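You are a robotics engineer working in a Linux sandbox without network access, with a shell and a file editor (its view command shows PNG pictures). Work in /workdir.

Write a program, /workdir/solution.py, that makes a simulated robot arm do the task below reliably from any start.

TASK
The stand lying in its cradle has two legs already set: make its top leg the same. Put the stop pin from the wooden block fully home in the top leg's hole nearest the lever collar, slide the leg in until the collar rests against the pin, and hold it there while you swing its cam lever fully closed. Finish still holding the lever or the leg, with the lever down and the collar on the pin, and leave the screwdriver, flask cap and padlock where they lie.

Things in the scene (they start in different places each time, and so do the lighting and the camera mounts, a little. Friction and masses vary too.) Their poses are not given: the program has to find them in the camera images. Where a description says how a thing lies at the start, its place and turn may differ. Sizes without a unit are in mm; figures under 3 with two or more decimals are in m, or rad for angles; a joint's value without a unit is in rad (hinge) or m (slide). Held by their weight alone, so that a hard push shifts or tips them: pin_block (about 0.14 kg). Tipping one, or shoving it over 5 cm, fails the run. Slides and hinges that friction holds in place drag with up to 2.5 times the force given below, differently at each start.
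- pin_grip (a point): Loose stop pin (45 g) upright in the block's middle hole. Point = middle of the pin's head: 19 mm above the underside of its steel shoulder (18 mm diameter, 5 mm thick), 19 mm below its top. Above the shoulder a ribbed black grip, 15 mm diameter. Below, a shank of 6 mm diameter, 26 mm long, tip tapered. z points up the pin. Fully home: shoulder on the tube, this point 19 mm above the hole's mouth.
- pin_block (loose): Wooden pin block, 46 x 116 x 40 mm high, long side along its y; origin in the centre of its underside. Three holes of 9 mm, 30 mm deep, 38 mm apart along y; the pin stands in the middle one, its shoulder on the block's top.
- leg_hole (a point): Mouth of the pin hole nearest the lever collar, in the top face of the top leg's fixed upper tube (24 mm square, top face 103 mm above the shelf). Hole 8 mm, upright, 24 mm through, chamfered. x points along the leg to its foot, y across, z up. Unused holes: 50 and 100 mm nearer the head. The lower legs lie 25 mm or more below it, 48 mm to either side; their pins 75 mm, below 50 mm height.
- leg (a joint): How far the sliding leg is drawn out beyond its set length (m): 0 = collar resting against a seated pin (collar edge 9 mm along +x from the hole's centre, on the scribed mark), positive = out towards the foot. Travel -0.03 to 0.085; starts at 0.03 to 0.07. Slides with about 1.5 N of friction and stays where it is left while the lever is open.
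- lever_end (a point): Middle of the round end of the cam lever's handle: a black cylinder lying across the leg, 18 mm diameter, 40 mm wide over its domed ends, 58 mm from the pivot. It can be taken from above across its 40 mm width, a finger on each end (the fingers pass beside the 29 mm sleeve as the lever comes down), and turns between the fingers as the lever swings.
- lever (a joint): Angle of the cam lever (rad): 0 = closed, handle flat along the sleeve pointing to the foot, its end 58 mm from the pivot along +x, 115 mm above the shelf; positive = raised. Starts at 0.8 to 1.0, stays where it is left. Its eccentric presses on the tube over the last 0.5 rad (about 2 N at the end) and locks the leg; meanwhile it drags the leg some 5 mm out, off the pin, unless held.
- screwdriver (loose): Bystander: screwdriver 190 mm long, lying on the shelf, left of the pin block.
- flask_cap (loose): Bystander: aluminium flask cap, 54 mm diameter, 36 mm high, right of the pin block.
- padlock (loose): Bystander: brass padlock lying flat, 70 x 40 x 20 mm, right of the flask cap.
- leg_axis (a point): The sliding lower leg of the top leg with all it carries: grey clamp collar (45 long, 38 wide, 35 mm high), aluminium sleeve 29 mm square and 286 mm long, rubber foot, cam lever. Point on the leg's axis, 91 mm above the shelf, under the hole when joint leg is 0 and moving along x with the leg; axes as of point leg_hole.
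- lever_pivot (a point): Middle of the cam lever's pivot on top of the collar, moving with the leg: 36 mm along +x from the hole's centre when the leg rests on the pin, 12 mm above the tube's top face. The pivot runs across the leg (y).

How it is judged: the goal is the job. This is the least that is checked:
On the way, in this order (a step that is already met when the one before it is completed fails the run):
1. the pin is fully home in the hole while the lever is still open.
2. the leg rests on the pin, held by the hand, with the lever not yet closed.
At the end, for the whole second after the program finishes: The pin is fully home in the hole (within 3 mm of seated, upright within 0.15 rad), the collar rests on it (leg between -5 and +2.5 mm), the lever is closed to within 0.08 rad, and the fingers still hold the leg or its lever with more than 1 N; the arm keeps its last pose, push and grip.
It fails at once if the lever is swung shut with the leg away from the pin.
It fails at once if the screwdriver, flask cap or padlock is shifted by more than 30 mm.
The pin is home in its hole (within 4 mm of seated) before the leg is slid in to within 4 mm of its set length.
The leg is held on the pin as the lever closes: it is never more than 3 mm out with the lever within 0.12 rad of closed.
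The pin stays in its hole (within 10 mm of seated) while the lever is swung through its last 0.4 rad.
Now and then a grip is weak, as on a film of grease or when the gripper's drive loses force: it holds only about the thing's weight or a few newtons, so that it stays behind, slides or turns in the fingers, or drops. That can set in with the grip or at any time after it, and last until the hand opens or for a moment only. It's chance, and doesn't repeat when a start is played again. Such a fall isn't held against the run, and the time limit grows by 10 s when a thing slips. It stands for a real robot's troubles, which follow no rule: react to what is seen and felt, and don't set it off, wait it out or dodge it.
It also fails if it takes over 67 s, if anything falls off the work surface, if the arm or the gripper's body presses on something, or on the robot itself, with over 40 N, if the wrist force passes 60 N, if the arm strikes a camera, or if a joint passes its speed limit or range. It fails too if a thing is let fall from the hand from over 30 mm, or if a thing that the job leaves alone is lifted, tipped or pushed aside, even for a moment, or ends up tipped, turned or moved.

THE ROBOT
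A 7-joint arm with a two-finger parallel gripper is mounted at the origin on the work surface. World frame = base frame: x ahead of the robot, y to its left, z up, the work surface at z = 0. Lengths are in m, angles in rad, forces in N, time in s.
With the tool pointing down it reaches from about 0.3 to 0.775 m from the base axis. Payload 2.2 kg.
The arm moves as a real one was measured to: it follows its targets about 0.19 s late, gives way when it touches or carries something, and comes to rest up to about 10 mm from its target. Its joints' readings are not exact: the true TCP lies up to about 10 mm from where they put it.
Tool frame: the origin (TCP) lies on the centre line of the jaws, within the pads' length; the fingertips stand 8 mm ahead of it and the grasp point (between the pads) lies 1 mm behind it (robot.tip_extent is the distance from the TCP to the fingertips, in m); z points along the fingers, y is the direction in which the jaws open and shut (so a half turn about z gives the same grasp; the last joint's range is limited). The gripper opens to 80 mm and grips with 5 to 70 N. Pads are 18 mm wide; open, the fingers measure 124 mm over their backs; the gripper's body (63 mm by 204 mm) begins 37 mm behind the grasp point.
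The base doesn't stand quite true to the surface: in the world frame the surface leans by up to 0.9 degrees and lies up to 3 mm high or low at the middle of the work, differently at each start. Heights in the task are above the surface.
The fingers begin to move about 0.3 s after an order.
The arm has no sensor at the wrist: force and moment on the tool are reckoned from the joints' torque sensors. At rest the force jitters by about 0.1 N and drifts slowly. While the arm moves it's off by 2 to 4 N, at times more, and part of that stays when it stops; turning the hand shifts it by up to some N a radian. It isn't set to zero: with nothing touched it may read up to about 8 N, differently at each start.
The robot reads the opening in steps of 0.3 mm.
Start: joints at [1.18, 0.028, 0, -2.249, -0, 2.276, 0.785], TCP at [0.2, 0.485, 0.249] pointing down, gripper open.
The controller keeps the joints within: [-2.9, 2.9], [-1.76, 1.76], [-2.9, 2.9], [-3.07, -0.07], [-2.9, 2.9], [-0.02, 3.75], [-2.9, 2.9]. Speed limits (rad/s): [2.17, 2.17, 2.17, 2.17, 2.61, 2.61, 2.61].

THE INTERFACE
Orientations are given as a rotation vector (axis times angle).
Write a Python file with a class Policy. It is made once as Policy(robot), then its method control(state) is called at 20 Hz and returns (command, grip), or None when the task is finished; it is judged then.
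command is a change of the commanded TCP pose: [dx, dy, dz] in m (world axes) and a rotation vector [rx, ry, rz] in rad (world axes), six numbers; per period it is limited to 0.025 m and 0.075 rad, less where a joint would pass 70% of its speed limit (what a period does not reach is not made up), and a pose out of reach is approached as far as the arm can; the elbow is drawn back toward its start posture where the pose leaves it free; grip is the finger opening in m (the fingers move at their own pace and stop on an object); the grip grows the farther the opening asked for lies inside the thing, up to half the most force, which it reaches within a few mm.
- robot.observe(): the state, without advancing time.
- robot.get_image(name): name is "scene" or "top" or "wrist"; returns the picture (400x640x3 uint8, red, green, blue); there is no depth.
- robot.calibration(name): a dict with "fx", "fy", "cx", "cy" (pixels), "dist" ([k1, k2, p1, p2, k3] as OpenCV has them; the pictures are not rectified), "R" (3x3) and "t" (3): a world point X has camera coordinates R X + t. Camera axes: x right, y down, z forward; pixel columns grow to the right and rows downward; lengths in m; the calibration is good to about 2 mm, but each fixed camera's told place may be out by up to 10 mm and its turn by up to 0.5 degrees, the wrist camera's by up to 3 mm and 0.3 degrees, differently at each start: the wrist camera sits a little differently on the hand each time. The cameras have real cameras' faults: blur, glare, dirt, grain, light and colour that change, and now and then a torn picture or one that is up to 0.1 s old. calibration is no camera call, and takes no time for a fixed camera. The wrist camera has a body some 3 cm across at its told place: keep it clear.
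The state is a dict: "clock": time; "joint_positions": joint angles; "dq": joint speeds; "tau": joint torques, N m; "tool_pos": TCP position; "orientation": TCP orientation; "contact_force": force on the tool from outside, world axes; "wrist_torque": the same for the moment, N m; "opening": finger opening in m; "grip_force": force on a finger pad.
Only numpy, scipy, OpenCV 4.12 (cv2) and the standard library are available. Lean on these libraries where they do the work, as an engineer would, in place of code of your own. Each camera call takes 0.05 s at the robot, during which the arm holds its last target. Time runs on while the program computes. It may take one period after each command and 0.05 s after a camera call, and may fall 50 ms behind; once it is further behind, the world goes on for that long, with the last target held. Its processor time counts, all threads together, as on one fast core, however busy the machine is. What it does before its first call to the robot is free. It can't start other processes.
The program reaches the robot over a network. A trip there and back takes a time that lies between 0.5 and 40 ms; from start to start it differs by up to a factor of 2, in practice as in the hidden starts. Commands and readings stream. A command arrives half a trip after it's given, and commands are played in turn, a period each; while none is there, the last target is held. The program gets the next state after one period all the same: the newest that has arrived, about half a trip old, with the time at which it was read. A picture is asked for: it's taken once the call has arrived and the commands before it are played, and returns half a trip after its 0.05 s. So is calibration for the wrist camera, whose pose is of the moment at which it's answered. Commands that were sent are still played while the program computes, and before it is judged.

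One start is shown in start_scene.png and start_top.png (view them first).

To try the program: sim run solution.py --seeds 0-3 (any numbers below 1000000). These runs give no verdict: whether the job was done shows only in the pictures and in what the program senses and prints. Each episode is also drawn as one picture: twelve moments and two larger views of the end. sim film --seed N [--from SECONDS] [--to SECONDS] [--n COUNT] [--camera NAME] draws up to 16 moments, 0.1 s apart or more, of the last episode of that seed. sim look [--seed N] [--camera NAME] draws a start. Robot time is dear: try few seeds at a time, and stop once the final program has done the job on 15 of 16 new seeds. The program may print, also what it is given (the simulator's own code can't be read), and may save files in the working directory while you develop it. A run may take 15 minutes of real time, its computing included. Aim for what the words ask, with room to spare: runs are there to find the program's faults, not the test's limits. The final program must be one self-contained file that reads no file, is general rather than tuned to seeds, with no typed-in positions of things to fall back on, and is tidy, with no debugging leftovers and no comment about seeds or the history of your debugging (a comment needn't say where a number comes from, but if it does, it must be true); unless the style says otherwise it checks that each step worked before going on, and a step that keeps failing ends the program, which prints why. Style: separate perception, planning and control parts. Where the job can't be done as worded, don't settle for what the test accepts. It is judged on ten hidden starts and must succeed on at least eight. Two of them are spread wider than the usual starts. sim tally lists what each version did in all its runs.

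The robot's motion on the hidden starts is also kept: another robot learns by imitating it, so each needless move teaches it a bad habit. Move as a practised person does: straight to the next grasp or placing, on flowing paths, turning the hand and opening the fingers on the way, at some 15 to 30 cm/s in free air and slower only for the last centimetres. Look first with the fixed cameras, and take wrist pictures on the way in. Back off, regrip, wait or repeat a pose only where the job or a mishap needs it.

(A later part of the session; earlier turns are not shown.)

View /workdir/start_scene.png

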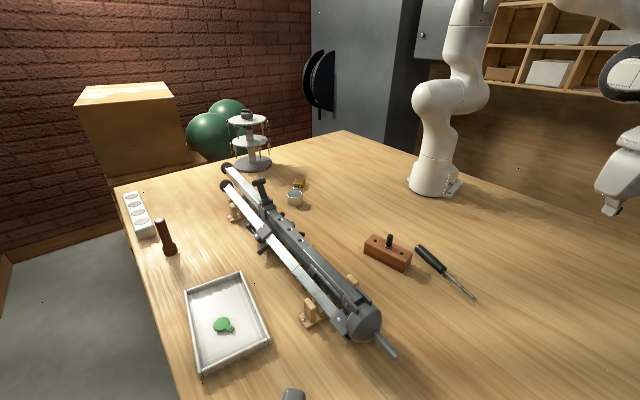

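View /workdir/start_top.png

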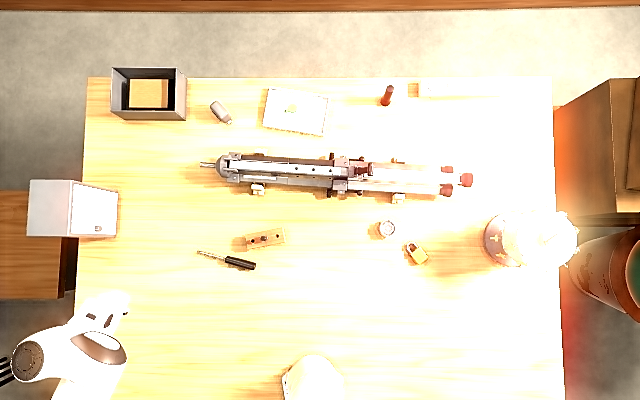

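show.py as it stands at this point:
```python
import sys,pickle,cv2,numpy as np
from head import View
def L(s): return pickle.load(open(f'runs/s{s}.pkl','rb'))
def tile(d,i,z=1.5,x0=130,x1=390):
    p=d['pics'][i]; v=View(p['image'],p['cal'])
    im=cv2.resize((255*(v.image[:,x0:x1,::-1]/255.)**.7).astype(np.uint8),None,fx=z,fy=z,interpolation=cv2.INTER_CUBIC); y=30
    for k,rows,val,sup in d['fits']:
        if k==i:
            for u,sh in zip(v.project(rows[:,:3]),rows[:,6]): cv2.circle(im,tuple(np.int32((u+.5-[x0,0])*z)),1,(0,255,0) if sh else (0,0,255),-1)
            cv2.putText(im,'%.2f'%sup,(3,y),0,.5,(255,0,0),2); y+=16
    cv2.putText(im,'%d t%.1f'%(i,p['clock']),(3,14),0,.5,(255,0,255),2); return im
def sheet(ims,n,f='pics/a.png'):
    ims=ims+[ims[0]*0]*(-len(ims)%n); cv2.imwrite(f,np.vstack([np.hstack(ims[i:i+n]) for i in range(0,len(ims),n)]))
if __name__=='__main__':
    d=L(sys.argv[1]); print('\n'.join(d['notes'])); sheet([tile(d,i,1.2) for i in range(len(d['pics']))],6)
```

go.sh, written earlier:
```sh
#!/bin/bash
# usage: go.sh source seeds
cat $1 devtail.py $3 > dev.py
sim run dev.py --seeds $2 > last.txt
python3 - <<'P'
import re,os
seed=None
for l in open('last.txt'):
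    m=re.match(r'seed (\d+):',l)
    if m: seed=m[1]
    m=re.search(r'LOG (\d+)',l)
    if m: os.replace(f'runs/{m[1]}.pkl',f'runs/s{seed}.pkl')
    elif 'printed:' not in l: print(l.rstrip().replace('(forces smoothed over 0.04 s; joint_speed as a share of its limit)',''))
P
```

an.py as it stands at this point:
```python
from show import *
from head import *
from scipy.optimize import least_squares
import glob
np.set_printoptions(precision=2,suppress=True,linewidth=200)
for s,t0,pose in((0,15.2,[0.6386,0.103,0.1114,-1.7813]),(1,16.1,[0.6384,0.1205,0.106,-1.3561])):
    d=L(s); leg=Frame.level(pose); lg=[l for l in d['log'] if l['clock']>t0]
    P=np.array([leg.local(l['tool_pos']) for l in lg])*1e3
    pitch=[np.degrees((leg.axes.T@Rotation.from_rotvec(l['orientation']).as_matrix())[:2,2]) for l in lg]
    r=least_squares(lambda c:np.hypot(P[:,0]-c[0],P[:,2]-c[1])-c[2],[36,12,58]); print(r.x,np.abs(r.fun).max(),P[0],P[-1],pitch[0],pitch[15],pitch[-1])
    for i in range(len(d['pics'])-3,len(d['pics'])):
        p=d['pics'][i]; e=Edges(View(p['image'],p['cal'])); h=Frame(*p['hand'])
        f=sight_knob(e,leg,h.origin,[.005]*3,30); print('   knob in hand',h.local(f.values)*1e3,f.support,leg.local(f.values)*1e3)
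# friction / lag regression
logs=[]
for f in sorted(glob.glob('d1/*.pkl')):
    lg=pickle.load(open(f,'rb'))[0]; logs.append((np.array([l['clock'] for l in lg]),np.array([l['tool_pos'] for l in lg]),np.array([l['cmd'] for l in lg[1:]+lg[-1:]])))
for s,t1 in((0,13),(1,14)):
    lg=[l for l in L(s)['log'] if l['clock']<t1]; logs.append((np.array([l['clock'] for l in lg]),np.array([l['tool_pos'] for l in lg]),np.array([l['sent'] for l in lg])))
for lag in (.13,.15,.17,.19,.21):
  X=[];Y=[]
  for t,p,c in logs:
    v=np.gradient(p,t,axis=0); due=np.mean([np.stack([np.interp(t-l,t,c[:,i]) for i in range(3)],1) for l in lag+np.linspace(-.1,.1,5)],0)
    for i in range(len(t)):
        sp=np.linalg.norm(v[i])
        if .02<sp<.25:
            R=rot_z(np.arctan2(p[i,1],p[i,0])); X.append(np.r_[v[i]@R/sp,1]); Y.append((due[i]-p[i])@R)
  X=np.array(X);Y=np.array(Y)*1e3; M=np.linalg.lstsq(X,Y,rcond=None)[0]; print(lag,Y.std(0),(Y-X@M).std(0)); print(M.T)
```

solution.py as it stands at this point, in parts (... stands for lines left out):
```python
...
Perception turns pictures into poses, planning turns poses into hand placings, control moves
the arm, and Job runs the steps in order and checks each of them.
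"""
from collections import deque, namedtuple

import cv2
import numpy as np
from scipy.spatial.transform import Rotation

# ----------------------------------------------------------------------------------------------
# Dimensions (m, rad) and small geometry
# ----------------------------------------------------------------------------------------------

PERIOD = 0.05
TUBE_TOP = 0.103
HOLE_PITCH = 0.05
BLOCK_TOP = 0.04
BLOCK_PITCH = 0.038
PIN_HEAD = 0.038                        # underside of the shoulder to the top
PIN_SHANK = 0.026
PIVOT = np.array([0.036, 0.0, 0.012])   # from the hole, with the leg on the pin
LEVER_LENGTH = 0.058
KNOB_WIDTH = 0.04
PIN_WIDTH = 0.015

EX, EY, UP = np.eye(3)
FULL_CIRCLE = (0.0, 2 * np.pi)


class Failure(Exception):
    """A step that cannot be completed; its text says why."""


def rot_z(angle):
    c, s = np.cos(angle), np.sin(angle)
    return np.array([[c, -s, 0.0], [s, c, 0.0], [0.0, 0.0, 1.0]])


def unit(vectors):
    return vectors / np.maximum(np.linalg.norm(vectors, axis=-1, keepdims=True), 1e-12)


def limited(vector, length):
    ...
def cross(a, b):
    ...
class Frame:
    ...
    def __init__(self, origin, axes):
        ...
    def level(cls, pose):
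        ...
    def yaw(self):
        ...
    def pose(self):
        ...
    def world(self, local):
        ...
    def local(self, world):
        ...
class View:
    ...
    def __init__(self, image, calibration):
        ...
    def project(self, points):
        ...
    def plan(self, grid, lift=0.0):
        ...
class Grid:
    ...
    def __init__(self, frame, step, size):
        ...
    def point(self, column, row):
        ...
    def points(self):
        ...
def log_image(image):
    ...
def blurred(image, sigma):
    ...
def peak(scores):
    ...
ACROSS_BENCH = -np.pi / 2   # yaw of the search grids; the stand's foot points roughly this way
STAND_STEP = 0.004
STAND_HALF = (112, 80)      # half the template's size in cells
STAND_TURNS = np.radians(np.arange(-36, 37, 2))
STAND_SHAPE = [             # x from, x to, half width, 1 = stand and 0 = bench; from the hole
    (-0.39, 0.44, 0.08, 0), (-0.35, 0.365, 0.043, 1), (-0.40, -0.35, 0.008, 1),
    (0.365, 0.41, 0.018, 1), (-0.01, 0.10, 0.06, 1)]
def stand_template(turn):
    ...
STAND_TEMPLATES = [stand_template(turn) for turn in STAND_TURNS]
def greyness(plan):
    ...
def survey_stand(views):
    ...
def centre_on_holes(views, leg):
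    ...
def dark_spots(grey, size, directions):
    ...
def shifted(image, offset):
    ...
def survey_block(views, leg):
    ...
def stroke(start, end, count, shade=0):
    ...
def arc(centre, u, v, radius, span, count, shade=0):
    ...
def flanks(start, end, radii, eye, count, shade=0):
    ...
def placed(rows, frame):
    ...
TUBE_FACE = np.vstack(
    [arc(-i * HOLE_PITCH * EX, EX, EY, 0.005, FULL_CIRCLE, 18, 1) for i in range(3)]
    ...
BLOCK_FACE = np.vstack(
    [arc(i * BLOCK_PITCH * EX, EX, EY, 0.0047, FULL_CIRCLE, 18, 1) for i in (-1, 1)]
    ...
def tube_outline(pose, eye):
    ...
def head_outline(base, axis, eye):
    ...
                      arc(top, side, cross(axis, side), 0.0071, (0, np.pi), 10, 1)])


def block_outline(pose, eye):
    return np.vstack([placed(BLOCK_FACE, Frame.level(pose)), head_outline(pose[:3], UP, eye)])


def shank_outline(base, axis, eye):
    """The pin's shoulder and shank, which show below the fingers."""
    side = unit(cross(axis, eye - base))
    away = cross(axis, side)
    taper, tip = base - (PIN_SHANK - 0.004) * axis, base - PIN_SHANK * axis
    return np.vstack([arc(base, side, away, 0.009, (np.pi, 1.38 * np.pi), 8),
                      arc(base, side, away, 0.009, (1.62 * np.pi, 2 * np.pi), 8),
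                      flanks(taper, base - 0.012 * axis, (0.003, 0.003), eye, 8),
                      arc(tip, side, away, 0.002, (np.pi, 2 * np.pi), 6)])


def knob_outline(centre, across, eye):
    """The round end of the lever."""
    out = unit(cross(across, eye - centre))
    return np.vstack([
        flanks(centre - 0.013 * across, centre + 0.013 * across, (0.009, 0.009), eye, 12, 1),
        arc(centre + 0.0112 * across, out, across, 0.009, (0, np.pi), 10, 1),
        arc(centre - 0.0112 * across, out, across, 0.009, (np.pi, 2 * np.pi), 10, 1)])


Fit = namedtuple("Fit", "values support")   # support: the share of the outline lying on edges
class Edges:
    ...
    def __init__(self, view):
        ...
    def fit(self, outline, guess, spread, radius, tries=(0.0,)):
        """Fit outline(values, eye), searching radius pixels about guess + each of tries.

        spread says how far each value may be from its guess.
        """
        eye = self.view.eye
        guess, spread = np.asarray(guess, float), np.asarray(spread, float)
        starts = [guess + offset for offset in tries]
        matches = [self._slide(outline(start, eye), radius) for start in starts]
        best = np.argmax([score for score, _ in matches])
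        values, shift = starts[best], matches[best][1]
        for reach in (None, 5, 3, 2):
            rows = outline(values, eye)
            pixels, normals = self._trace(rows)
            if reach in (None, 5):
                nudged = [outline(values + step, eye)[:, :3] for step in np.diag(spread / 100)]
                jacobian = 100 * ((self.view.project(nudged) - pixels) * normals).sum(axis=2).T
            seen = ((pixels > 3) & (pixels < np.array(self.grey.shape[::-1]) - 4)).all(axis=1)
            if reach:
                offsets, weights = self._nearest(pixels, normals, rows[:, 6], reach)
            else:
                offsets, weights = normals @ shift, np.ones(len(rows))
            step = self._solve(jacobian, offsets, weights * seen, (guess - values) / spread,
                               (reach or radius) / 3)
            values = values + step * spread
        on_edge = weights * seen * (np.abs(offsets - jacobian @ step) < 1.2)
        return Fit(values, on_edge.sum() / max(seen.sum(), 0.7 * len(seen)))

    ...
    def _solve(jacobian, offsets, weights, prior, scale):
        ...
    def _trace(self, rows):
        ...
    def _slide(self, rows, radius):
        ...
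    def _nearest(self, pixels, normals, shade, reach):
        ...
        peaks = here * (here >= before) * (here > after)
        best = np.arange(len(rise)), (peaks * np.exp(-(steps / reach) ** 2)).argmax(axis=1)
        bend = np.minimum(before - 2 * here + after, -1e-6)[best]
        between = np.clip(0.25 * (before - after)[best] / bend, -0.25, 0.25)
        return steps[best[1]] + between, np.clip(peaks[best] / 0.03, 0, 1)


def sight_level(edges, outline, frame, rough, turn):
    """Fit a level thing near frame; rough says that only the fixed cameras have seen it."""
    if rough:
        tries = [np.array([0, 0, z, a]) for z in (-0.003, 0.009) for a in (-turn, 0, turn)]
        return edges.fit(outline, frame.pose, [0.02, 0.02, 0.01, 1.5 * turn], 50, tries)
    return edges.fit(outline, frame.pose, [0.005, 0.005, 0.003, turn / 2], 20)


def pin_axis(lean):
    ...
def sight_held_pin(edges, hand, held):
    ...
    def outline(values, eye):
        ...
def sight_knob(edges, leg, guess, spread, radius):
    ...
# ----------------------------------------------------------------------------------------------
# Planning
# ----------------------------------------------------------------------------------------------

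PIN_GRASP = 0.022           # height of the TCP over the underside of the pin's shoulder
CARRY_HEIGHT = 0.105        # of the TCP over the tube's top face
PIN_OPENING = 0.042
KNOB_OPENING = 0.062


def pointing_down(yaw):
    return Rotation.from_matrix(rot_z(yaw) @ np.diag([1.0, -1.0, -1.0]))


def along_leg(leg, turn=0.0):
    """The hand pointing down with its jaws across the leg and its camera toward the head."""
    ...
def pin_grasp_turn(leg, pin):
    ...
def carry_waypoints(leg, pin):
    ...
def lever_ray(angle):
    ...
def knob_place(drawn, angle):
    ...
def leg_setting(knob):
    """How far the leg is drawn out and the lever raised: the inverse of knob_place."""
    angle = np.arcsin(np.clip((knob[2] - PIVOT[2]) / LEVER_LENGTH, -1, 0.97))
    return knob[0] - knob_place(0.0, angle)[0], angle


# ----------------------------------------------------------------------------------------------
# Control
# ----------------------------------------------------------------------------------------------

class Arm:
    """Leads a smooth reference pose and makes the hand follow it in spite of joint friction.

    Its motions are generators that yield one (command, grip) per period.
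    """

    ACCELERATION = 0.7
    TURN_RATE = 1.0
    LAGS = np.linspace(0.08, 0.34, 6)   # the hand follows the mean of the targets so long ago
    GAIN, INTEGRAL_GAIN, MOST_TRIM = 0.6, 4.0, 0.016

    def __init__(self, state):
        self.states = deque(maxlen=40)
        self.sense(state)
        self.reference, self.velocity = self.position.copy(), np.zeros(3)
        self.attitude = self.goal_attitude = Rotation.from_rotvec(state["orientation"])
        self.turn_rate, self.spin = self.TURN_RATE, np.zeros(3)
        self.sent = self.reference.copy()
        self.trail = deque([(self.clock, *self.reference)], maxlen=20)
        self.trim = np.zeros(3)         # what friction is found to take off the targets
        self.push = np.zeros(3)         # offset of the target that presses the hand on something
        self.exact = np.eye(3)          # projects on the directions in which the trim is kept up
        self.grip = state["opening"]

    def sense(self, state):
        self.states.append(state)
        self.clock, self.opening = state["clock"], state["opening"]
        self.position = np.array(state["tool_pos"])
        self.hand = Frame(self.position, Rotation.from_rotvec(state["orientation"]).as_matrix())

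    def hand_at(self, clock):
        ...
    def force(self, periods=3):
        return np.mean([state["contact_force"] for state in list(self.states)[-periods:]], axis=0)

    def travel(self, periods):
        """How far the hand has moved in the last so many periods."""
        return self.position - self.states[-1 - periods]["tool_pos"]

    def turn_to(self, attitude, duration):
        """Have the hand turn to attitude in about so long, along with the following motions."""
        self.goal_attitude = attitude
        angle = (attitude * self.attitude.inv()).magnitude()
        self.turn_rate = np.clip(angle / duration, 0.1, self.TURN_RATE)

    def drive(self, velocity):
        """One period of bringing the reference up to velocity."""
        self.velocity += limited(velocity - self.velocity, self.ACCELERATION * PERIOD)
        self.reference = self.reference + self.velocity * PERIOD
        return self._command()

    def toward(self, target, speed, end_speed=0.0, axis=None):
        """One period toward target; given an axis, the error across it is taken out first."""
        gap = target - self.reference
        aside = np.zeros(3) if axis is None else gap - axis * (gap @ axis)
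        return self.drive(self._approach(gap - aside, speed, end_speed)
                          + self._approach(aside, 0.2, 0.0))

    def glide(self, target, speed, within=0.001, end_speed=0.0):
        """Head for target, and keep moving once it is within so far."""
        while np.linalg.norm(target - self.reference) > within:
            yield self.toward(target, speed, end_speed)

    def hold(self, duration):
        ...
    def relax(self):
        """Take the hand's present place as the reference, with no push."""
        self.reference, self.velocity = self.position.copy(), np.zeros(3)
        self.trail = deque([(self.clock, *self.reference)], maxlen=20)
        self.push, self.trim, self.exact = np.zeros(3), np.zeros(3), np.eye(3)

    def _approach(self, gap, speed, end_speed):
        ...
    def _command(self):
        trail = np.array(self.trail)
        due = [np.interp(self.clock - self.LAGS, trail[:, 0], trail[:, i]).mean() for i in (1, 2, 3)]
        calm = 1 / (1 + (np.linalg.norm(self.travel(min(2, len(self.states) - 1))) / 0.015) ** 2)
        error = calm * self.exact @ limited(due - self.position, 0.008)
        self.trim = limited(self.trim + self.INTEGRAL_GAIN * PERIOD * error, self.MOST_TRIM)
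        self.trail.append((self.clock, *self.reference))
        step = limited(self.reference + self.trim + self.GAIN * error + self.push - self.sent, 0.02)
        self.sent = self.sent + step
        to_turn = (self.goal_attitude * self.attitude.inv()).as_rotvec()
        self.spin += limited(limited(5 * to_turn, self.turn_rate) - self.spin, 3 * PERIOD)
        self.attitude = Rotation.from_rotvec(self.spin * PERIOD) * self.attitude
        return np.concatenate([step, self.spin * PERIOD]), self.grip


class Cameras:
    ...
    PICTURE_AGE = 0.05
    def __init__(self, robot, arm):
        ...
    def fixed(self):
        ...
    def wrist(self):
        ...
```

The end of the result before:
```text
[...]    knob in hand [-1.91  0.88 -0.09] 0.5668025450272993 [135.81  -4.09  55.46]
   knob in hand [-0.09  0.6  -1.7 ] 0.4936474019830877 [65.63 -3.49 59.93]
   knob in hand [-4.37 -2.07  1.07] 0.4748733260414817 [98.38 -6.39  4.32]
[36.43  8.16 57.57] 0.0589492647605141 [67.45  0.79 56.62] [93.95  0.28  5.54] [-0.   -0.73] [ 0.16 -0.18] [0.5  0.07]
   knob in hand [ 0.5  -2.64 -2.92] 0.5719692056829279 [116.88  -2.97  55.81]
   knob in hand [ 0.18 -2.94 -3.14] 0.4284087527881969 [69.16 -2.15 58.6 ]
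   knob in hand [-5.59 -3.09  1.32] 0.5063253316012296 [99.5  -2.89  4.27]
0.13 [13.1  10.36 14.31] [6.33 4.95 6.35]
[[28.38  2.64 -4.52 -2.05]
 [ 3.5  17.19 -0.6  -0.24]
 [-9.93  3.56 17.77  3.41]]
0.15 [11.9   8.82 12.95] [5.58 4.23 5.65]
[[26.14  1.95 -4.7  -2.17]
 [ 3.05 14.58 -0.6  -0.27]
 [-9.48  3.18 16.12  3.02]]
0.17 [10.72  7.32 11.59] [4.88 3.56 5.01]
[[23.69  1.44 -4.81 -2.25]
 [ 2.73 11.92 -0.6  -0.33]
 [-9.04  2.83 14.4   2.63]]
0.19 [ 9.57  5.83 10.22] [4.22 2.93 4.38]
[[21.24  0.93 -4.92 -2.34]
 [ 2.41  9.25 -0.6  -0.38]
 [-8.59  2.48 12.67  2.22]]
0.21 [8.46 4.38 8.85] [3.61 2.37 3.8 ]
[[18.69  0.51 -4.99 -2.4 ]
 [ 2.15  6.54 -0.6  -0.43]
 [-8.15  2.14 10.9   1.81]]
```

```bash
cd /workdir; cat >> an.py <<'E'
print('-----')
X=[];Y=[]
for t,p,c in logs:
    v=np.gradient(p,t,axis=0); a=np.gradient(v,t,axis=0); due=np.stack([np.interp(t-.08,t,c[:,i]) for i in range(3)],1)
    for i in range(len(t)):
        sp=np.linalg.norm(v[i])
        if .008<sp<.3:
            R=rot_z(np.arctan2(p[i,1],p[i,0])); u=v[i]@R; X.append(np.r_[u/sp,u,a[i]@R,1]); Y.append((due[i]-p[i])@R)
X=np.array(X);Y=np.array(Y)*1e3; M=np.linalg.lstsq(X,Y,rcond=None)[0]; print(Y.std(0),(Y-X@M).std(0)); print(M.T)
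E
python3 an.py | sed -n '/-----/,$p'
python3 - <<'E'
from show import *
from head import *
ims=[]
for s,i,held in ((0,3,[-.0007,.0013,.0206]),(1,6,[.0017,-.0011,.0202])):
    p=L(s)['pics'][i]; v=View(p['image'],p['cal']); h=Frame(*p['hand']); b=h.world(held); ax=-h.axes[:,2]
    side=unit(cross(ax,v.eye-b)); away=cross(ax,side)
    Z=np.arange(.04,-.03,-.0001); A=np.linspace(np.pi,2*np.pi,400)
    P=b+Z[:,None,None]*ax+.0075*(np.cos(A)[None,:,None]*side+np.sin(A)[None,:,None]*away)
    im=cv2.remap(v.image,v.project(P).astype(np.float32),None,cv2.INTER_CUBIC)[...,::-1]; im=cv2.normalize(np.sqrt(im.astype(np.float32)),None,0,255,cv2.NORM_MINMAX).astype(np.uint8)
    for z in range(40,-30,-5): cv2.putText(im,'- %d'%z,(0,(40-z)*10+4),0,.4,(0,255,255))
    ims.append(im)
sheet(ims,2)
E
```

View /workdir/pics/a.png

```text
-----
[17.73 18.75 16.07] [2.61 1.97 2.36]
[[  3.58   2.02  -5.18 227.57 -13.35   1.85  19.21   3.72  -1.88  -2.13]
 [  0.71   1.82  -0.55  -4.06 163.34   0.64  -0.5   16.67  -0.17  -0.12]
 [ -0.56  -0.85   6.31 -40.17  16.23 164.3   -6.64  -1.78  22.68   0.44]]
```

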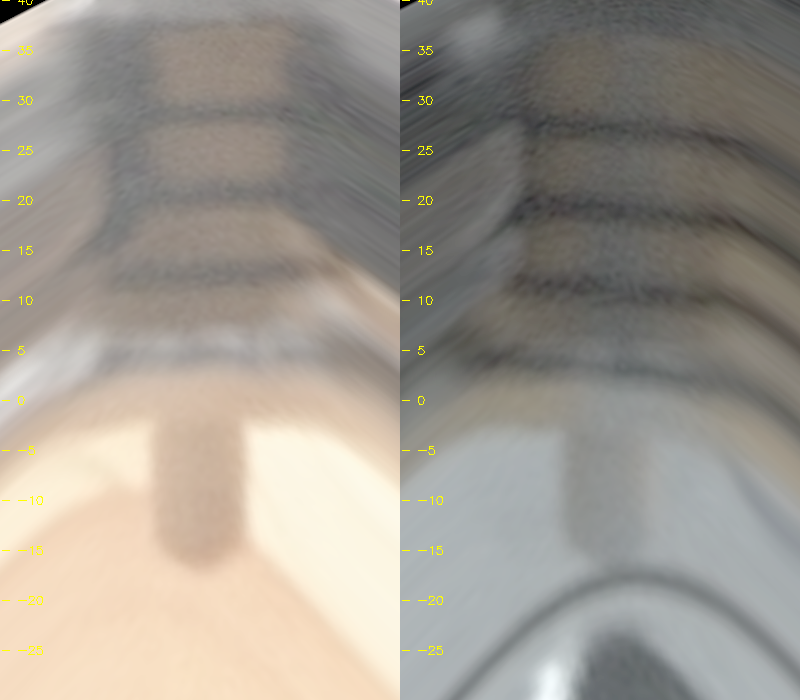

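```bash
cd /workdir; python3 - <<'E'
s=open('head.py').read()
def rep(a,b,new):
    global s
    i=s.index(a); j=s.index(b,i); s=s[:i]+new+s[j:]
s=s.replace('''class Failure(Exception):
    """A step that cannot be completed; its text says why."""
''','''class Failure(Exception):
    """The job cannot be done; the text says why."""


class Setback(Exception):
    """A step went wrong and may be tried again; the text says how."""
''').replace("from scipy.spatial","from scipy.optimize import least_squares\nfrom scipy.spatial")
rep('def shank_outline','def knob_outline','''def held_pin_outline(base, axis, eye, with_shank):
    """What shows of the pin between the fingers: the grip's dark ribs, the shoulder, the shank."""
    side = unit(cross(axis, eye - base))
    away = cross(axis, side)
    front = (1.22 * np.pi, 1.78 * np.pi)
    rows = []
    for height in (0.0043, 0.0123, 0.0203, 0.0283):
        rows.append(arc(base + (height - 0.0008) * axis, side, away, 0.0075, front, 6, 1))
        rows.append(arc(base + (height + 0.0008) * axis, -side, away, 0.0075, front, 6, 1))
    rows += [arc(base, side, away, 0.009, (np.pi, 1.38 * np.pi), 7),
             arc(base, side, away, 0.009, (1.62 * np.pi, 2 * np.pi), 7)]
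    if with_shank:
        taper, tip = base - (PIN_SHANK - 0.004) * axis, base - PIN_SHANK * axis
        rows += [flanks(taper, base - 0.012 * axis, (0.003, 0.003), eye, 8),
                 arc(tip, side, away, 0.002, (np.pi, 2 * np.pi), 6)]
    return np.vstack(rows)


''')
s=s.replace('''        """Fit outline(values, eye), searching radius pixels about guess + each of tries.

        spread says how far each value may be from its guess.''','''        """Fit outline(values, eye), searching radius pixels about guess + each of tries.

        spread says how far each value may be from the best of these starts.''')
s=s.replace("values, shift = starts[best], matches[best][1]","values, shift = starts[best], matches[best][1]\n        guess = values")
rep('def sight_level','# -------','''def sight_level(edges, outline, frame, turn, tries):
    """Fit a level thing near frame, whose yaw is known to about turn."""
    spread = [0.02, 0.02, 0.01, 1.5 * turn]
    if tries:
        tries = [np.array([0, 0, z, a]) for z in (-0.003, 0.009) for a in (-turn, 0, turn)]
        return edges.fit(outline, frame.pose, spread, 50, tries)
    return edges.fit(outline, frame.pose, spread, 30)


def sight_knob(edges, leg, guess, radius):
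    return edges.fit(lambda centre, eye: knob_outline(centre, leg.axes[:, 1], eye),
                     guess, [0.02, 0.005, 0.005], radius)


class Sightings:
    """The fits of one thing in several pictures, of which some may be stale, torn or wrong."""

    def __init__(self, guess, least_support):
        self.values, self.least_support = np.array(guess, float), least_support
        self.fits, self.agreed = [], False

    def add(self, fit):
        if fit.support < self.least_support:
            return
        self.fits.append(fit.values)
        fits = np.array(self.fits[::-1])
        near = np.linalg.norm(fits[:, None, :3] - fits[:, :3], axis=2) < 0.0035
        group = fits[near[near.sum(axis=1).argmax()]]
        self.values = np.average(group, axis=0, weights=0.6 ** np.arange(len(group)))
        self.agreed = len(group) > 1


class HeldPin:
    """How the pin sits in the hand.

    Its values, in the tool frame: x and y of its axis at the pads, the length from there to
    the underside of its shoulder, and its lean between the pads.
    """

    SLIPS = [np.array([0, 0, slide, lean]) for slide in (-0.006, 0, 0.005, 0.01, 0.015)
             for lean in (-0.3, -0.15, 0, 0.15, 0.3)]

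    def __init__(self, base):
        self.values = np.append(base, 0.0)
        self.looks = 0

    @staticmethod
    def base_and_axis(values):
        axis = np.array([np.sin(values[3]), 0.0, -np.cos(values[3])])
        return np.array([values[0], values[1], 0.0]) - values[2] * axis, axis

    @property
    def base(self):
        return self.base_and_axis(self.values)[0]

    @property
    def tip(self):
        base, axis = self.base_and_axis(self.values)
        return base - PIN_SHANK * axis

    def update(self, edges, hand, with_shank=True):
        """Correct the values from a wrist picture; false if the pin could not be made out."""
        def outline(values, eye):
            base, axis = self.base_and_axis(values)
            return held_pin_outline(hand.world(base), hand.axes @ axis, eye, with_shank)

        if self.looks:
            fit = edges.fit(outline, self.values, [0.0007, 0.0007, 0.001, 0.02], 4)
        else:
            fit = edges.fit(outline, self.values, [0.002, 0.003, 0.0007, 0.02], 16)
        if fit.support < 0.55:
            slipped = edges.fit(outline, self.values, [0.001, 0.002, 0.004, 0.1], 12, self.SLIPS)
            if slipped.support > max(fit.support + 0.1, 0.45):
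                fit, self.looks = slipped, 0
        if fit.support < 0.35:
            return False
        self.looks += 1
        self.values = self.values + (fit.values - self.values) / min(self.looks, 2)
        return True


class LeverArc:
    """The circle on which the hand runs while it swings the lever, in the leg's frame."""

    def __init__(self, start, angle):
        self.first_guess = self.centre = start - LEVER_LENGTH * lever_ray(angle)
        self.path = [start]

    def add(self, point):
        """Take in a new place of the hand; returns how far the path strays from a circle."""
        self.path.append(point)
        path = np.array(self.path)[:, ::2]

        def misfit(centre):
            off_circle = np.linalg.norm(path - centre, axis=1) - LEVER_LENGTH
            return np.append(off_circle, 0.1 * (centre - self.first_guess[::2]))

        found = least_squares(misfit, self.centre[::2], method="lm")
        self.centre = np.insert(found.x, 1, point[1])
        return np.abs(found.fun[:-2]).max()

    @property
    def angle(self):
        x, _, z = self.path[-1] - self.centre
        return np.arctan2(z, x)


''')
rep('    ACCELERATION = 0.7','    def __init__(self, state)','''    ACCELERATION = 0.7
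    TURN_RATE = 1.0
    LAGS = np.linspace(0.11, 0.38, 6)   # the hand follows the mean of the targets so long ago
    GAIN, INTEGRAL_GAIN, MOST_TRIM = 0.6, 3.5, 0.014
    # What the target must lead by, in outward, sideways and upward parts: for the direction of
    # travel (dry friction) and for its velocity (the arm is slower to reach out).
    FRICTION = np.array([[0.004, 0, -0.005], [0, 0.0015, 0], [-0.001, 0, 0.0055]])
    DRAG = np.array([[0.06, 0, 0], [0, 0, 0], [-0.04, 0, 0]])

''')
s=s.replace("        self.trim = np.zeros(3)         # what friction is found to take off the targets\n",
"        self.heading = np.zeros(3)      # direction of the last travel\n        self.trim = np.zeros(3)         # what the hand is found to miss its targets by\n")
rep('    def drive(self','    def toward','''    def drive(self, velocity):
        """One period of bringing the reference up to velocity."""
        since = self.clock - self.trail[-1][0]
        span = PERIOD if since < 0.07 else min(since, 0.11)     # make up for a picture's pause
        self.velocity += limited(velocity - self.velocity, self.ACCELERATION * span)
        self.reference = self.reference + self.velocity * span
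        return self._command()

    def follow(self, point):
        """One period with the reference put at point, a short step away."""
        self.velocity, self.reference = (point - self.reference) / PERIOD, point
        return self._command()

''')
s=s.replace("self.push, self.trim, self.exact = np.zeros(3), np.zeros(3), np.eye(3)","self.push, self.trim, self.heading = np.zeros((3, 3))\n        self.exact = np.eye(3)")
s=s.replace("        step = limited(self.reference + self.trim + self.GAIN * error + self.push - self.sent, 0.02)\n",
'''        share = min(np.linalg.norm(self.velocity) / 0.04, 0.6)
        self.heading = self.heading + share * (unit(self.velocity) - self.heading)
        radial = rot_z(np.arctan2(self.position[1], self.position[0]))
        lead = radial @ (self.FRICTION @ (self.heading @ radial)
                         + self.DRAG @ (self.velocity @ radial))
        target = self.reference + lead + self.trim + self.GAIN * error + self.push
        step = limited(target - self.sent, 0.02)
''')
s=s.replace('self.clock, self.opening = state["clock"], state["opening"]','self.clock, self.opening = state["clock"], state["opening"]\n        self.grip_force = state["grip_force"]')
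s=s.replace('''    def turn_to(''','''    def stalled(self):
        return np.linalg.norm(self.travel(2)) < 0.0004

    def turn_to(''')
open('head.py','w').write(s)
E
cat > job2.py <<'E'

class Job:
    """The steps of the job, as generators of commands."""

    TRIES = 4

    def __init__(self, robot):
        self.arm = Arm(robot.observe())
        self.cameras = Cameras(robot, self.arm)
        self.leg = self.block = self.pin = self.knob = None

    def run(self):
        self.survey()
        yield from self.persist(self.set_pin, self.recover_pin)
        self.knob = self.leg.world(knob_place(0.05, 0.9))
        yield from self.persist(self.set_leg, self.let_go_of_lever)

    def persist(self, step, recover):
        for tries_left in reversed(range(self.TRIES)):
            try:
                return (yield from step())
            except Setback as setback:
                if not tries_left:
                    raise Failure(f"after {self.TRIES} tries, {setback}") from None
                print(f"{self.arm.clock:.1f} s: {setback}; trying again")
            yield from recover()

    def survey(self):
        for _ in range(self.TRIES):
            views = self.cameras.fixed()
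            self.leg = survey_stand(views)
            self.block = self.leg and survey_block(views, self.leg)
            if self.block:
                return
        raise Failure("the fixed cameras do not show the " + ("pin block" if self.leg else "stand"))

    # Steps shared by the pin and the lever

    def descend_looking(self, name, target, look, sightings, heights, speed):
        """Come down on target(), calling look() at these heights over it until they agree."""
        arm, heights, spare_looks = self.arm, list(heights), 6
        lowest = heights[-1]
        while heights or not sightings.agreed:
            floor = target() + UP * (lowest - (0.04 if sightings.fits and heights else 0.008))
            yield arm.toward(floor, speed, axis=UP)
            if heights and arm.position[2] - target()[2] < heights[0]:
                heights.pop(0)
                look()
            elif not heights:
                spare_looks -= 1
                if spare_looks < 0:
                    raise Setback(f"the wrist camera does not show {name}")
                yield arm.toward(floor, speed, axis=UP)
                look()

    def grasp(self, name, target, width):
        """Finish the descent on target and close the fingers on a thing of this width."""
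        arm = self.arm
        start = arm.clock
        while np.linalg.norm(arm.position - target) > 0.006:
            if arm.clock > start + 4:
                raise Setback(f"the hand does not get to {name}")
            yield arm.toward(target, 0.1 if arm.reference[2] > target[2] + 0.025 else 0.06, axis=UP)
        arm.grip, start = 0.0, arm.clock
        while arm.grip_force < 10 and arm.clock < start + 1.1:
            yield arm.toward(target, 0.06, axis=UP)
        yield arm.drive(np.zeros(3))
        note('grasp',arm.hand.local(target),arm.opening,arm.grip_force)
        if abs(arm.opening - width) > 0.004 or arm.grip_force < 10:
            raise Setback(f"the fingers did not get a firm hold of {name}")

    def holding(self, name, motion):
        """Carry out motion for as long as the thing stays between the fingers."""
        width = self.arm.opening
        for command in motion:
            yield command
            if self.arm.opening < width - 0.003:
                raise Setback(f"{name} slipped out of the fingers")

    # The pin

    def set_pin(self):
        yield from self.take_pin()
        yield from self.holding("the pin", self.carry_pin())
        yield from self.holding("the pin", self.seat_pin())
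        yield from self.release(KNOB_OPENING)

    def take_pin(self):
        arm = self.arm
        block = Sightings(self.block.pose, 0.45)

        def look():
            edges, _ = self.cameras.wrist()
            fit=sight_level(edges, block_outline, self.block, 0.1, not block.fits); note('block',fit)
            block.add(fit)
            self.block = Frame.level(block.values)

        def target():
            return self.block.world(PIN_GRASP * UP)

        arm.grip = PIN_OPENING
        arm.turn_to(along_leg(self.leg, pin_grasp_turn(self.leg, self.block.origin)), 1.5)
        yield from arm.glide(target() + 0.13 * UP, 0.28, 0.04, 0.08)
        yield from self.descend_looking("the pin in its block", target, look, block,
                                        (0.125, 0.1, 0.075), 0.12)
        yield from self.grasp("the pin", target(), PIN_WIDTH)
        self.pin = HeldPin(arm.hand.local(self.block.origin) * [1, 0, 1])

    def carry_pin(self):
        arm = self.arm
        waypoints = carry_waypoints(self.leg, self.block.origin)
        arm.relax()
        yield from arm.glide(arm.reference + 0.03 * UP, 0.09, 0.005, 0.09)
        arm.turn_to(along_leg(self.leg), 1.2)
        yield from arm.glide(waypoints[0], 0.2, 0.055, 0.1)
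        self.pin.update(*self.cameras.wrist()); note('held',self.pin.values)
        yield from arm.glide(waypoints[0], 0.2, 0.04, 0.1)
        for point in waypoints[1:]:
            yield from arm.glide(point, 0.22, 0.025, 0.04)

    def tip_on_hole(self):
        """Where the TCP is when the held pin's tip is in the mouth of the hole."""
        return self.leg.origin - self.arm.hand.axes @ self.pin.tip

    def seat_pin(self):
        for miss in (0.0, 0.0, 0.002, -0.002):
            yield from self.sight_hole()
            if (yield from self.insert_pin(miss * self.leg.axes[:, 0])):
                return
            print(f"{self.arm.clock:.1f} s: the pin did not go home; trying again")
            self.arm.relax()
            yield from self.arm.glide(self.arm.reference * [1, 1, 0]
                                      + (self.leg.origin[2] + CARRY_HEIGHT) * UP, 0.1, 0.005)
        raise Failure("the pin does not go into the hole")

    def sight_hole(self):
        hole = Sightings(self.leg.pose, 0.45)

        def look():
            edges, hand = self.cameras.wrist()
            fit=sight_level(edges, tube_outline, self.leg, 0.03, not hole.fits); note('tube',fit)
            hole.add(fit)
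            self.leg = Frame.level(hole.values)
            self.pin.update(edges, hand); note('held',self.pin.values)
            self.arm.turn_to(along_leg(self.leg) * Rotation.from_rotvec(self.pin.upright_turn), 0.4)

        yield from self.descend_looking("the holes in the leg", self.tip_on_hole, look, hole,
                                        (0.058, 0.044, 0.03), 0.055)

    def insert_pin(self, offset):
        """Lower the pin until it stops; true if it is then home."""
        arm = self.arm
        start, free_force = arm.clock, arm.force(6)
        while arm.position[2] > self.tip_on_hole()[2] - 0.004:
            gap = self.tip_on_hole() + offset - arm.position
            centred = np.linalg.norm(gap[:2]) < 0.0012 - 0.2 * gap[2] or arm.clock > start + 1.5
            depth = 0.03 if centred or gap[2] > -0.003 else -0.005
            if gap[2] < -0.004:
                free_force = arm.force(6)
            elif (arm.force() - free_force)[2] > 5:
                break
            yield arm.toward(arm.position + gap - depth * UP, 0.04, axis=UP)
        note('enter',self.leg.local(arm.hand.world(self.pin.tip)),arm.force()-free_force)
        arm.exact = np.zeros((3, 3))
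        while arm.position[2] - arm.reference[2] < 0.03:
            height = self.leg.local(arm.hand.world(self.pin.base))[2]
            if arm.stalled() and (arm.force() - free_force)[2] > (4 if height < 0.004 else 15):
                break
            if height < -0.01:
                break
            yield arm.drive(-UP * (0.05 if arm.reference[2] > self.tip_on_hole()[2] - 0.02 else 0.025))
        seen = self.pin.update(*self.cameras.wrist(), with_shank=False)
        place = self.leg.local(arm.hand.world(self.pin.base))
        note('seat',place,seen,self.pin.values,arm.force()-free_force)
        return np.linalg.norm(place[:2]) < 0.004 and abs(place[2]) < 0.005

    def release(self, opening):
        arm = self.arm
        arm.relax()
        arm.grip, width, start = opening, arm.opening, arm.clock
        while arm.opening < min(width + 0.006, opening - 0.002) and arm.clock < start + 1:
            yield arm.drive(np.zeros(3))

    def recover_pin(self):
        arm=self.arm
        yield from self.release(PIN_OPENING)
        yield from arm.glide(arm.reference*[1,1,0]+UP*(self.leg.origin[2]+CARRY_HEIGHT),.15,.02)
        self.cameras.wrist(); self.cameras.fixed()

    # The leg and its lever

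    def set_leg(self):
        yield from self.take_lever()
        yield from self.holding("the lever", self.slide_leg())
        yield from self.holding("the lever", self.close_lever())

    def take_lever(self):
        arm, leg = self.arm, self.leg
        knob = Sightings(self.knob, 0.35)

        def look():
            edges, _ = self.cameras.wrist()
            fit=sight_knob(edges, leg, self.knob, 30 if knob.fits else 70); note('knob',fit,leg.local(fit.values))
            knob.add(fit)
            self.knob = knob.values

        def target():
            return self.knob - 0.001 * UP

        arm.turn_to(along_leg(leg), 0.6)
        above = target() + leg.axes @ [-0.012, 0, 0.048]
        yield from arm.glide(arm.reference + 0.03 * UP, 0.12, 0.022, 0.1)
        yield from arm.glide(above, 0.2, 0.008, 0.03)
        yield from self.descend_looking("the lever", target, look, knob, (0.05, 0.04, 0.03), 0.06)
        yield from self.grasp("the lever", target(), KNOB_WIDTH)
        self.knob_in_hand = arm.hand.local(self.knob)

    def held_setting(self):
        """How far the leg is drawn out and the lever raised, from the place of the hand."""
        self.knob = self.arm.hand.world(self.knob_in_hand)
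        return leg_setting(self.leg.local(self.knob))

    def slide_leg(self):
        arm, outward = self.arm, self.leg.axes[:, 0]
        arm.relax()
        arm.exact = np.outer(UP, UP)
        free_force = arm.force()
        note('slide',self.held_setting())
        while True:
            drawn, _ = self.held_setting()
            ahead = (arm.position - arm.reference) @ outward
            resistance = (arm.force() - free_force) @ outward
            if drawn < 0.004 and arm.stalled() and resistance > 5:
                note('onpin',self.held_setting(),resistance,ahead)
                return
            if drawn < -0.008:
                raise Setback("the hand passed the leg's set length without meeting the pin")
            if ahead > 0.04 or resistance > 25:
                raise Setback(f"the leg sticks {drawn * 1000:.0f} mm from the pin")
            yield arm.drive(-outward * (0.08 if drawn - ahead > 0.006 else 0.03))

    def close_lever(self):
        arm, leg = self.arm, self.leg
        _, angle = self.held_setting()
        path = LeverArc(leg.local(arm.position), angle)
        arm.relax()
        f0=arm.force()
        while not (path.angle < 0.03 and arm.stalled()):
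            angle -= 0.75 * PERIOD
            swing = leg.axes @ lever_ray(path.angle + np.pi / 2)
            arm.exact, arm.trim = np.outer(swing, swing), swing * (swing @ arm.trim)
            arm.push = -LEG_PRESS * leg.axes @ lever_ray(path.angle)
            yield arm.follow(leg.world(path.centre + LEVER_LENGTH * lever_ray(angle)))
            self.held_setting()
            stray = path.add(leg.local(arm.position))
            if stray > 0.0015:
                raise Setback("the lever slid in the fingers")
            if path.angle - angle > 0.7:
                raise Setback(f"the lever sticks at {path.angle:.2f} rad")
        note('closed',path.angle,angle,path.centre,stray,self.held_setting(),(arm.force()-f0)@leg.axes)
        arm.relax()
        arm.exact, arm.push = np.zeros((3, 3)), leg.axes @ [-0.004, 0, -0.004]
        yield from arm.hold(0.3)
        self.cameras.wrist()

    def let_go_of_lever(self):
        yield from self.release(KNOB_OPENING)


class Policy:
    def __init__(self, robot):
        self.job = Job(robot)
        self.steps = self.job.run()

    def control(self, state):
        self.job.arm.sense(state)
        try:
            return next(self.steps, None)
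        except Failure as failure:
            print("Stopped:", failure)
            return None
E
python3 - <<'E'
s=open('head.py').read()
s=s.replace('''    def update(self, edges, hand''','''    @property
    def upright_turn(self):
        """The turn of the hand, about its own axes, that takes out a marked lean."""
        return EY * self.values[3] * (abs(self.values[3]) > 0.04)

    def update(self, edges, hand''').replace("KNOB_OPENING = 0.062\n","KNOB_OPENING = 0.062\nLEG_PRESS = 0.012           # the arm gives about 1 N per mm: holds the leg on the pin\n")
open('head.py','w').write(s)
E
cat head.py job2.py > v2s.py; ./go.sh v2s.py 2-5; for s in 2 3 4 5; do echo; python3 show.py $s; done
```

View /workdir/pics/a.png

```text
seed 2: ran (17.56 s, 0.16 s of it while the program computed)
  peaks : {'wrist_N': 19.07, 'joint_speed': 0.35}
seed 3: ran (23.52 s, 0.13 s of it while the program computed)
  peaks : {'wrist_N': 13.07, 'joint_speed': 0.41}
    12.7 s: the fingers did not get a firm hold of the lever; trying again
    15.8 s: the fingers did not get a firm hold of the lever; trying again
    19.1 s: the fingers did not get a firm hold of the lever; trying again
    Stopped: after 4 tries, the fingers did not get a firm hold of the lever
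seed 4: ran (17.33 s, 0.14 s of it while the program computed)
  peaks : {'wrist_N': 18.52, 'joint_speed': 0.35}
seed 5: ran (17.74 s, 0.14 s of it while the program computed)
  peaks : {'wrist_N': 19.41, 'joint_speed': 0.37}
seed 2 drawn, picture: /workdir/pics/film_57_2.png
seed 3 drawn, picture: /workdir/pics/film_57_3.png
seed 4 drawn, picture: /workdir/pics/film_57_4.png
seed 5 drawn, picture: /workdir/pics/film_57_5.png
4 run

3.19 block [ 0.482  -0.1351  0.0434 -1.4734] 0.79
3.37 block [ 0.4819 -0.1353  0.0431 -1.4734] 0.80
3.64 block [ 0.4823 -0.135   0.0432 -1.4724] 0.80
4.94 grasp [ 0.0005 -0.0016 -0.0006] 0.0142 34.9751
5.72 held [0.0012 0.001  0.0216 0.0121]
7.16 tube [ 0.6762  0.0198  0.1048 -1.754 ] 0.47
7.16 held [0.0013 0.0011 0.0218 0.0094]
7.63 tube [ 0.6749  0.0188  0.108  -1.7487] 0.73
7.63 held [0.0013 0.001  0.0218 0.012 ]
7.86 tube [ 0.6751  0.0199  0.109  -1.7473] 0.80
7.86 held [0.0013 0.001  0.0218 0.0136]
8.51 enter [-0.0005  0.0004 -0.0049] [ 0.8465 -0.1134 -0.698 ]
9.53 seat [-0.0006  0.0001 -0.0003] True [0.001  0.0008 0.0211 0.0077] [-2.093  -0.8276  5.6176]
11.01 knob [ 0.6496 -0.1021  0.1654] 0.38 [ 0.1242 -0.0036  0.0568]
11.44 knob [ 0.6491 -0.103   0.165 ] 0.47 [ 0.1251 -0.004   0.0564]
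11.57 knob [ 0.649  -0.1026  0.1657] 0.43 [ 0.1248 -0.0041  0.0571]
12.68 grasp [-0.0003  0.0005 -0.0017] 0.0382 34.9999
12.68 slide [0.052  0.8842]
14.18 onpin [-0.0038  0.9492] 6.0689 0.0166
15.88 closed -0.0455 -0.3258 [ 0.0339 -0.0034  0.008 ] 0.0001 [-0.0018 -0.0687] [ -1.1492 -12.2776  12.5908]

2.78 block [ 0.4889  0.004   0.0415 -1.7478] 0.78
2.97 block [ 0.4887  0.0064  0.0438 -1.7437] 0.83
3.25 block [ 0.4891  0.0057  0.0421 -1.75  ] 0.78
4.55 grasp [ 0.     -0.0014 -0.0003] 0.0142 34.9895
5.33 held [0.0009 0.0006 0.0219 0.0093]
6.62 tube [ 0.6824  0.1171  0.1068 -1.5443] 0.49
6.62 held [0.0009 0.0007 0.0219 0.0072]
7.00 tube [ 0.6802  0.1159  0.1082 -1.5247] 0.73
7.00 held [0.001  0.0007 0.0219 0.0072]
7.23 tube [ 0.6805  0.1161  0.1086 -1.5273] 0.70
7.23 held [0.0009 0.0007 0.0219 0.0078]
7.93 enter [-0.0001 -0.0006 -0.0041] [ 0.7727  1.1846 -0.2188]
8.82 seat [-0.0015  0.0007  0.0026] True [0.001  0.0006 0.0219 0.0043] [-3.4311 -0.0629  4.8014]
10.30 knob [0.6797 0.0049 0.159 ] 0.28 [ 0.1112 -0.0056  0.0509]
10.73 knob [0.6803 0.0074 0.1613] 0.51 [ 0.1087 -0.005   0.0531]
10.87 knob [0.6795 0.0094 0.1575] 0.47 [ 0.1067 -0.0057  0.0493]
11.05 knob [0.679  0.0071 0.1548] 0.40 [ 0.109  -0.0062  0.0467]
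11.23 knob [0.6771 0.0014 0.1506] 0.51 [ 0.1146 -0.0084  0.0424]
11.42 knob [ 0.6768 -0.0006  0.1497] 0.53 [ 0.1166 -0.0087  0.0415]
12.72 grasp [-0.0013 -0.0041  0.    ] 0.018 27.538
13.70 knob [ 0.6744 -0.0014  0.1465] 0.67 [ 0.1172 -0.0112  0.0383]
14.28 knob [ 0.675  -0.0012  0.1425] 0.62 [ 0.1171 -0.0106  0.0343]
14.40 knob [ 0.6736 -0.0025  0.1438] 0.63 [ 0.1184 -0.012   0.0357]
15.85 grasp [-0.0024 -0.007   0.001 ] 0.0109 33.8761
16.82 knob [ 0.673  -0.0008  0.1439] 0.68 [ 0.1166 -0.0126  0.0357]
17.35 knob [ 0.6743 -0.0006  0.1419] 0.68 [ 0.1165 -0.0113  0.0337]
17.48 knob [0.6739 0.     0.1464] 0.66 [ 0.1158 -0.0116  0.0382]
19.12 grasp [ 0.0008 -0.0028 -0.0026] 0.0005 0.2403
20.10 knob [0.673  0.003  0.1452] 0.61 [ 0.1128 -0.0123  0.037 ]
20.68 knob [0.6739 0.0026 0.1437] 0.63 [ 0.1132 -0.0115  0.0355]
20.80 knob [0.6736 0.0035 0.1487] 0.66 [ 0.1123 -0.0117  0.0405]
22.20 grasp [-0.0003 -0.0077 -0.0009] 0.0112 33.9663

3.05 block [ 0.4456 -0.103   0.0465 -1.8611] 0.66
3.23 block [ 0.4459 -0.1025  0.0465 -1.8606] 0.67
3.47 block [ 0.4455 -0.1027  0.0454 -1.8632] 0.61
4.87 grasp [-0.0002 -0.0009 -0.0004] 0.0142 34.9955
5.65 held [0.0007 0.0004 0.0218 0.001 ]
7.23 tube [ 0.627   0.1205  0.1046 -1.7613] 0.50
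7.23 held [ 0.0007  0.0004  0.0218 -0.0019]
7.67 tube [ 0.6269  0.1194  0.1062 -1.7519] 0.70
7.67 held [ 0.0008  0.0004  0.0219 -0.0007]
7.85 tube [ 0.6275  0.1197  0.1062 -1.7526] 0.68
7.85 held [0.0007 0.0004 0.0219 0.0011]
8.60 enter [-0.0002 -0.0009 -0.0042] [-0.5919 -0.793  -0.341 ]
9.38 seat [-0.0006  0.0005  0.0024] True [0.0007 0.0004 0.0219 0.0017] [-3.2284 -2.3231  5.6823]
10.87 knob [ 0.6025 -0.004   0.1636] 0.50 [ 0.1262 -0.0017  0.0577]
11.30 knob [0.5994 0.0002 0.1632] 0.61 [ 0.1227 -0.0056  0.0573]
11.43 knob [ 0.6019 -0.0036  0.161 ] 0.36 [ 0.1259 -0.0024  0.0551]
12.53 grasp [-0.0003  0.0005 -0.0014] 0.0379 34.9999
12.53 slide [0.0523 0.8633]
14.03 onpin [-0.0041  0.9182] 5.8956 0.0166
15.63 closed -0.0316 -0.2818 [ 0.032  -0.0025  0.0094] 0.0001 [-0.0038 -0.0351] [ 3.0967 -8.0641 10.0975]

3.06 block [ 0.4446 -0.093   0.0391 -1.3708] 0.80
3.29 block [ 0.4451 -0.092   0.0406 -1.3693] 0.85
3.52 block [ 0.4454 -0.0924  0.0408 -1.3726] 0.72
4.92 grasp [ 0.0007 -0.0017 -0.0011] 0.0142 34.9951
5.71 held [ 0.0015  0.0012  0.021  -0.0029]
7.69 tube [ 0.626   0.2061  0.107  -1.6604] 0.50
7.69 held [ 0.0015  0.0011  0.021  -0.0038]
8.03 tube [ 0.6263  0.2062  0.1081 -1.6629] 0.68
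8.03 held [ 0.0016  0.0011  0.021  -0.0029]
8.26 tube [ 0.6264  0.2063  0.1074 -1.6542] 0.72
8.26 held [ 0.0016  0.0011  0.021  -0.0019]
9.01 enter [ 0.0003  0.0002 -0.0044] [-1.3636 -1.5529 -0.2831]
9.79 seat [0.0002 0.0004 0.0002] True [ 0.0013  0.0011  0.0205 -0.0084] [-2.6361 -1.0579  4.9078]
11.28 knob [0.6119 0.0961 0.1582] 0.43 [ 0.111  -0.0047  0.0506]
11.81 knob [0.6143 0.0954 0.1563] 0.65 [ 0.1115 -0.0023  0.0487]
11.99 knob [0.614  0.1016 0.1574] 0.54 [ 0.1053 -0.0031  0.0498]
13.09 grasp [ 0.0004  0.0007 -0.0015] 0.0371 34.196
13.09 slide [0.031  0.7013]
14.49 onpin [-0.0035  0.7734] 7.5902 0.0202
16.04 closed -0.1224 -0.3891 [ 0.0363 -0.0037  0.0066] 0.0003 [ 0.0002 -0.1717] [-1.6395 -6.3467  9.5902]
```

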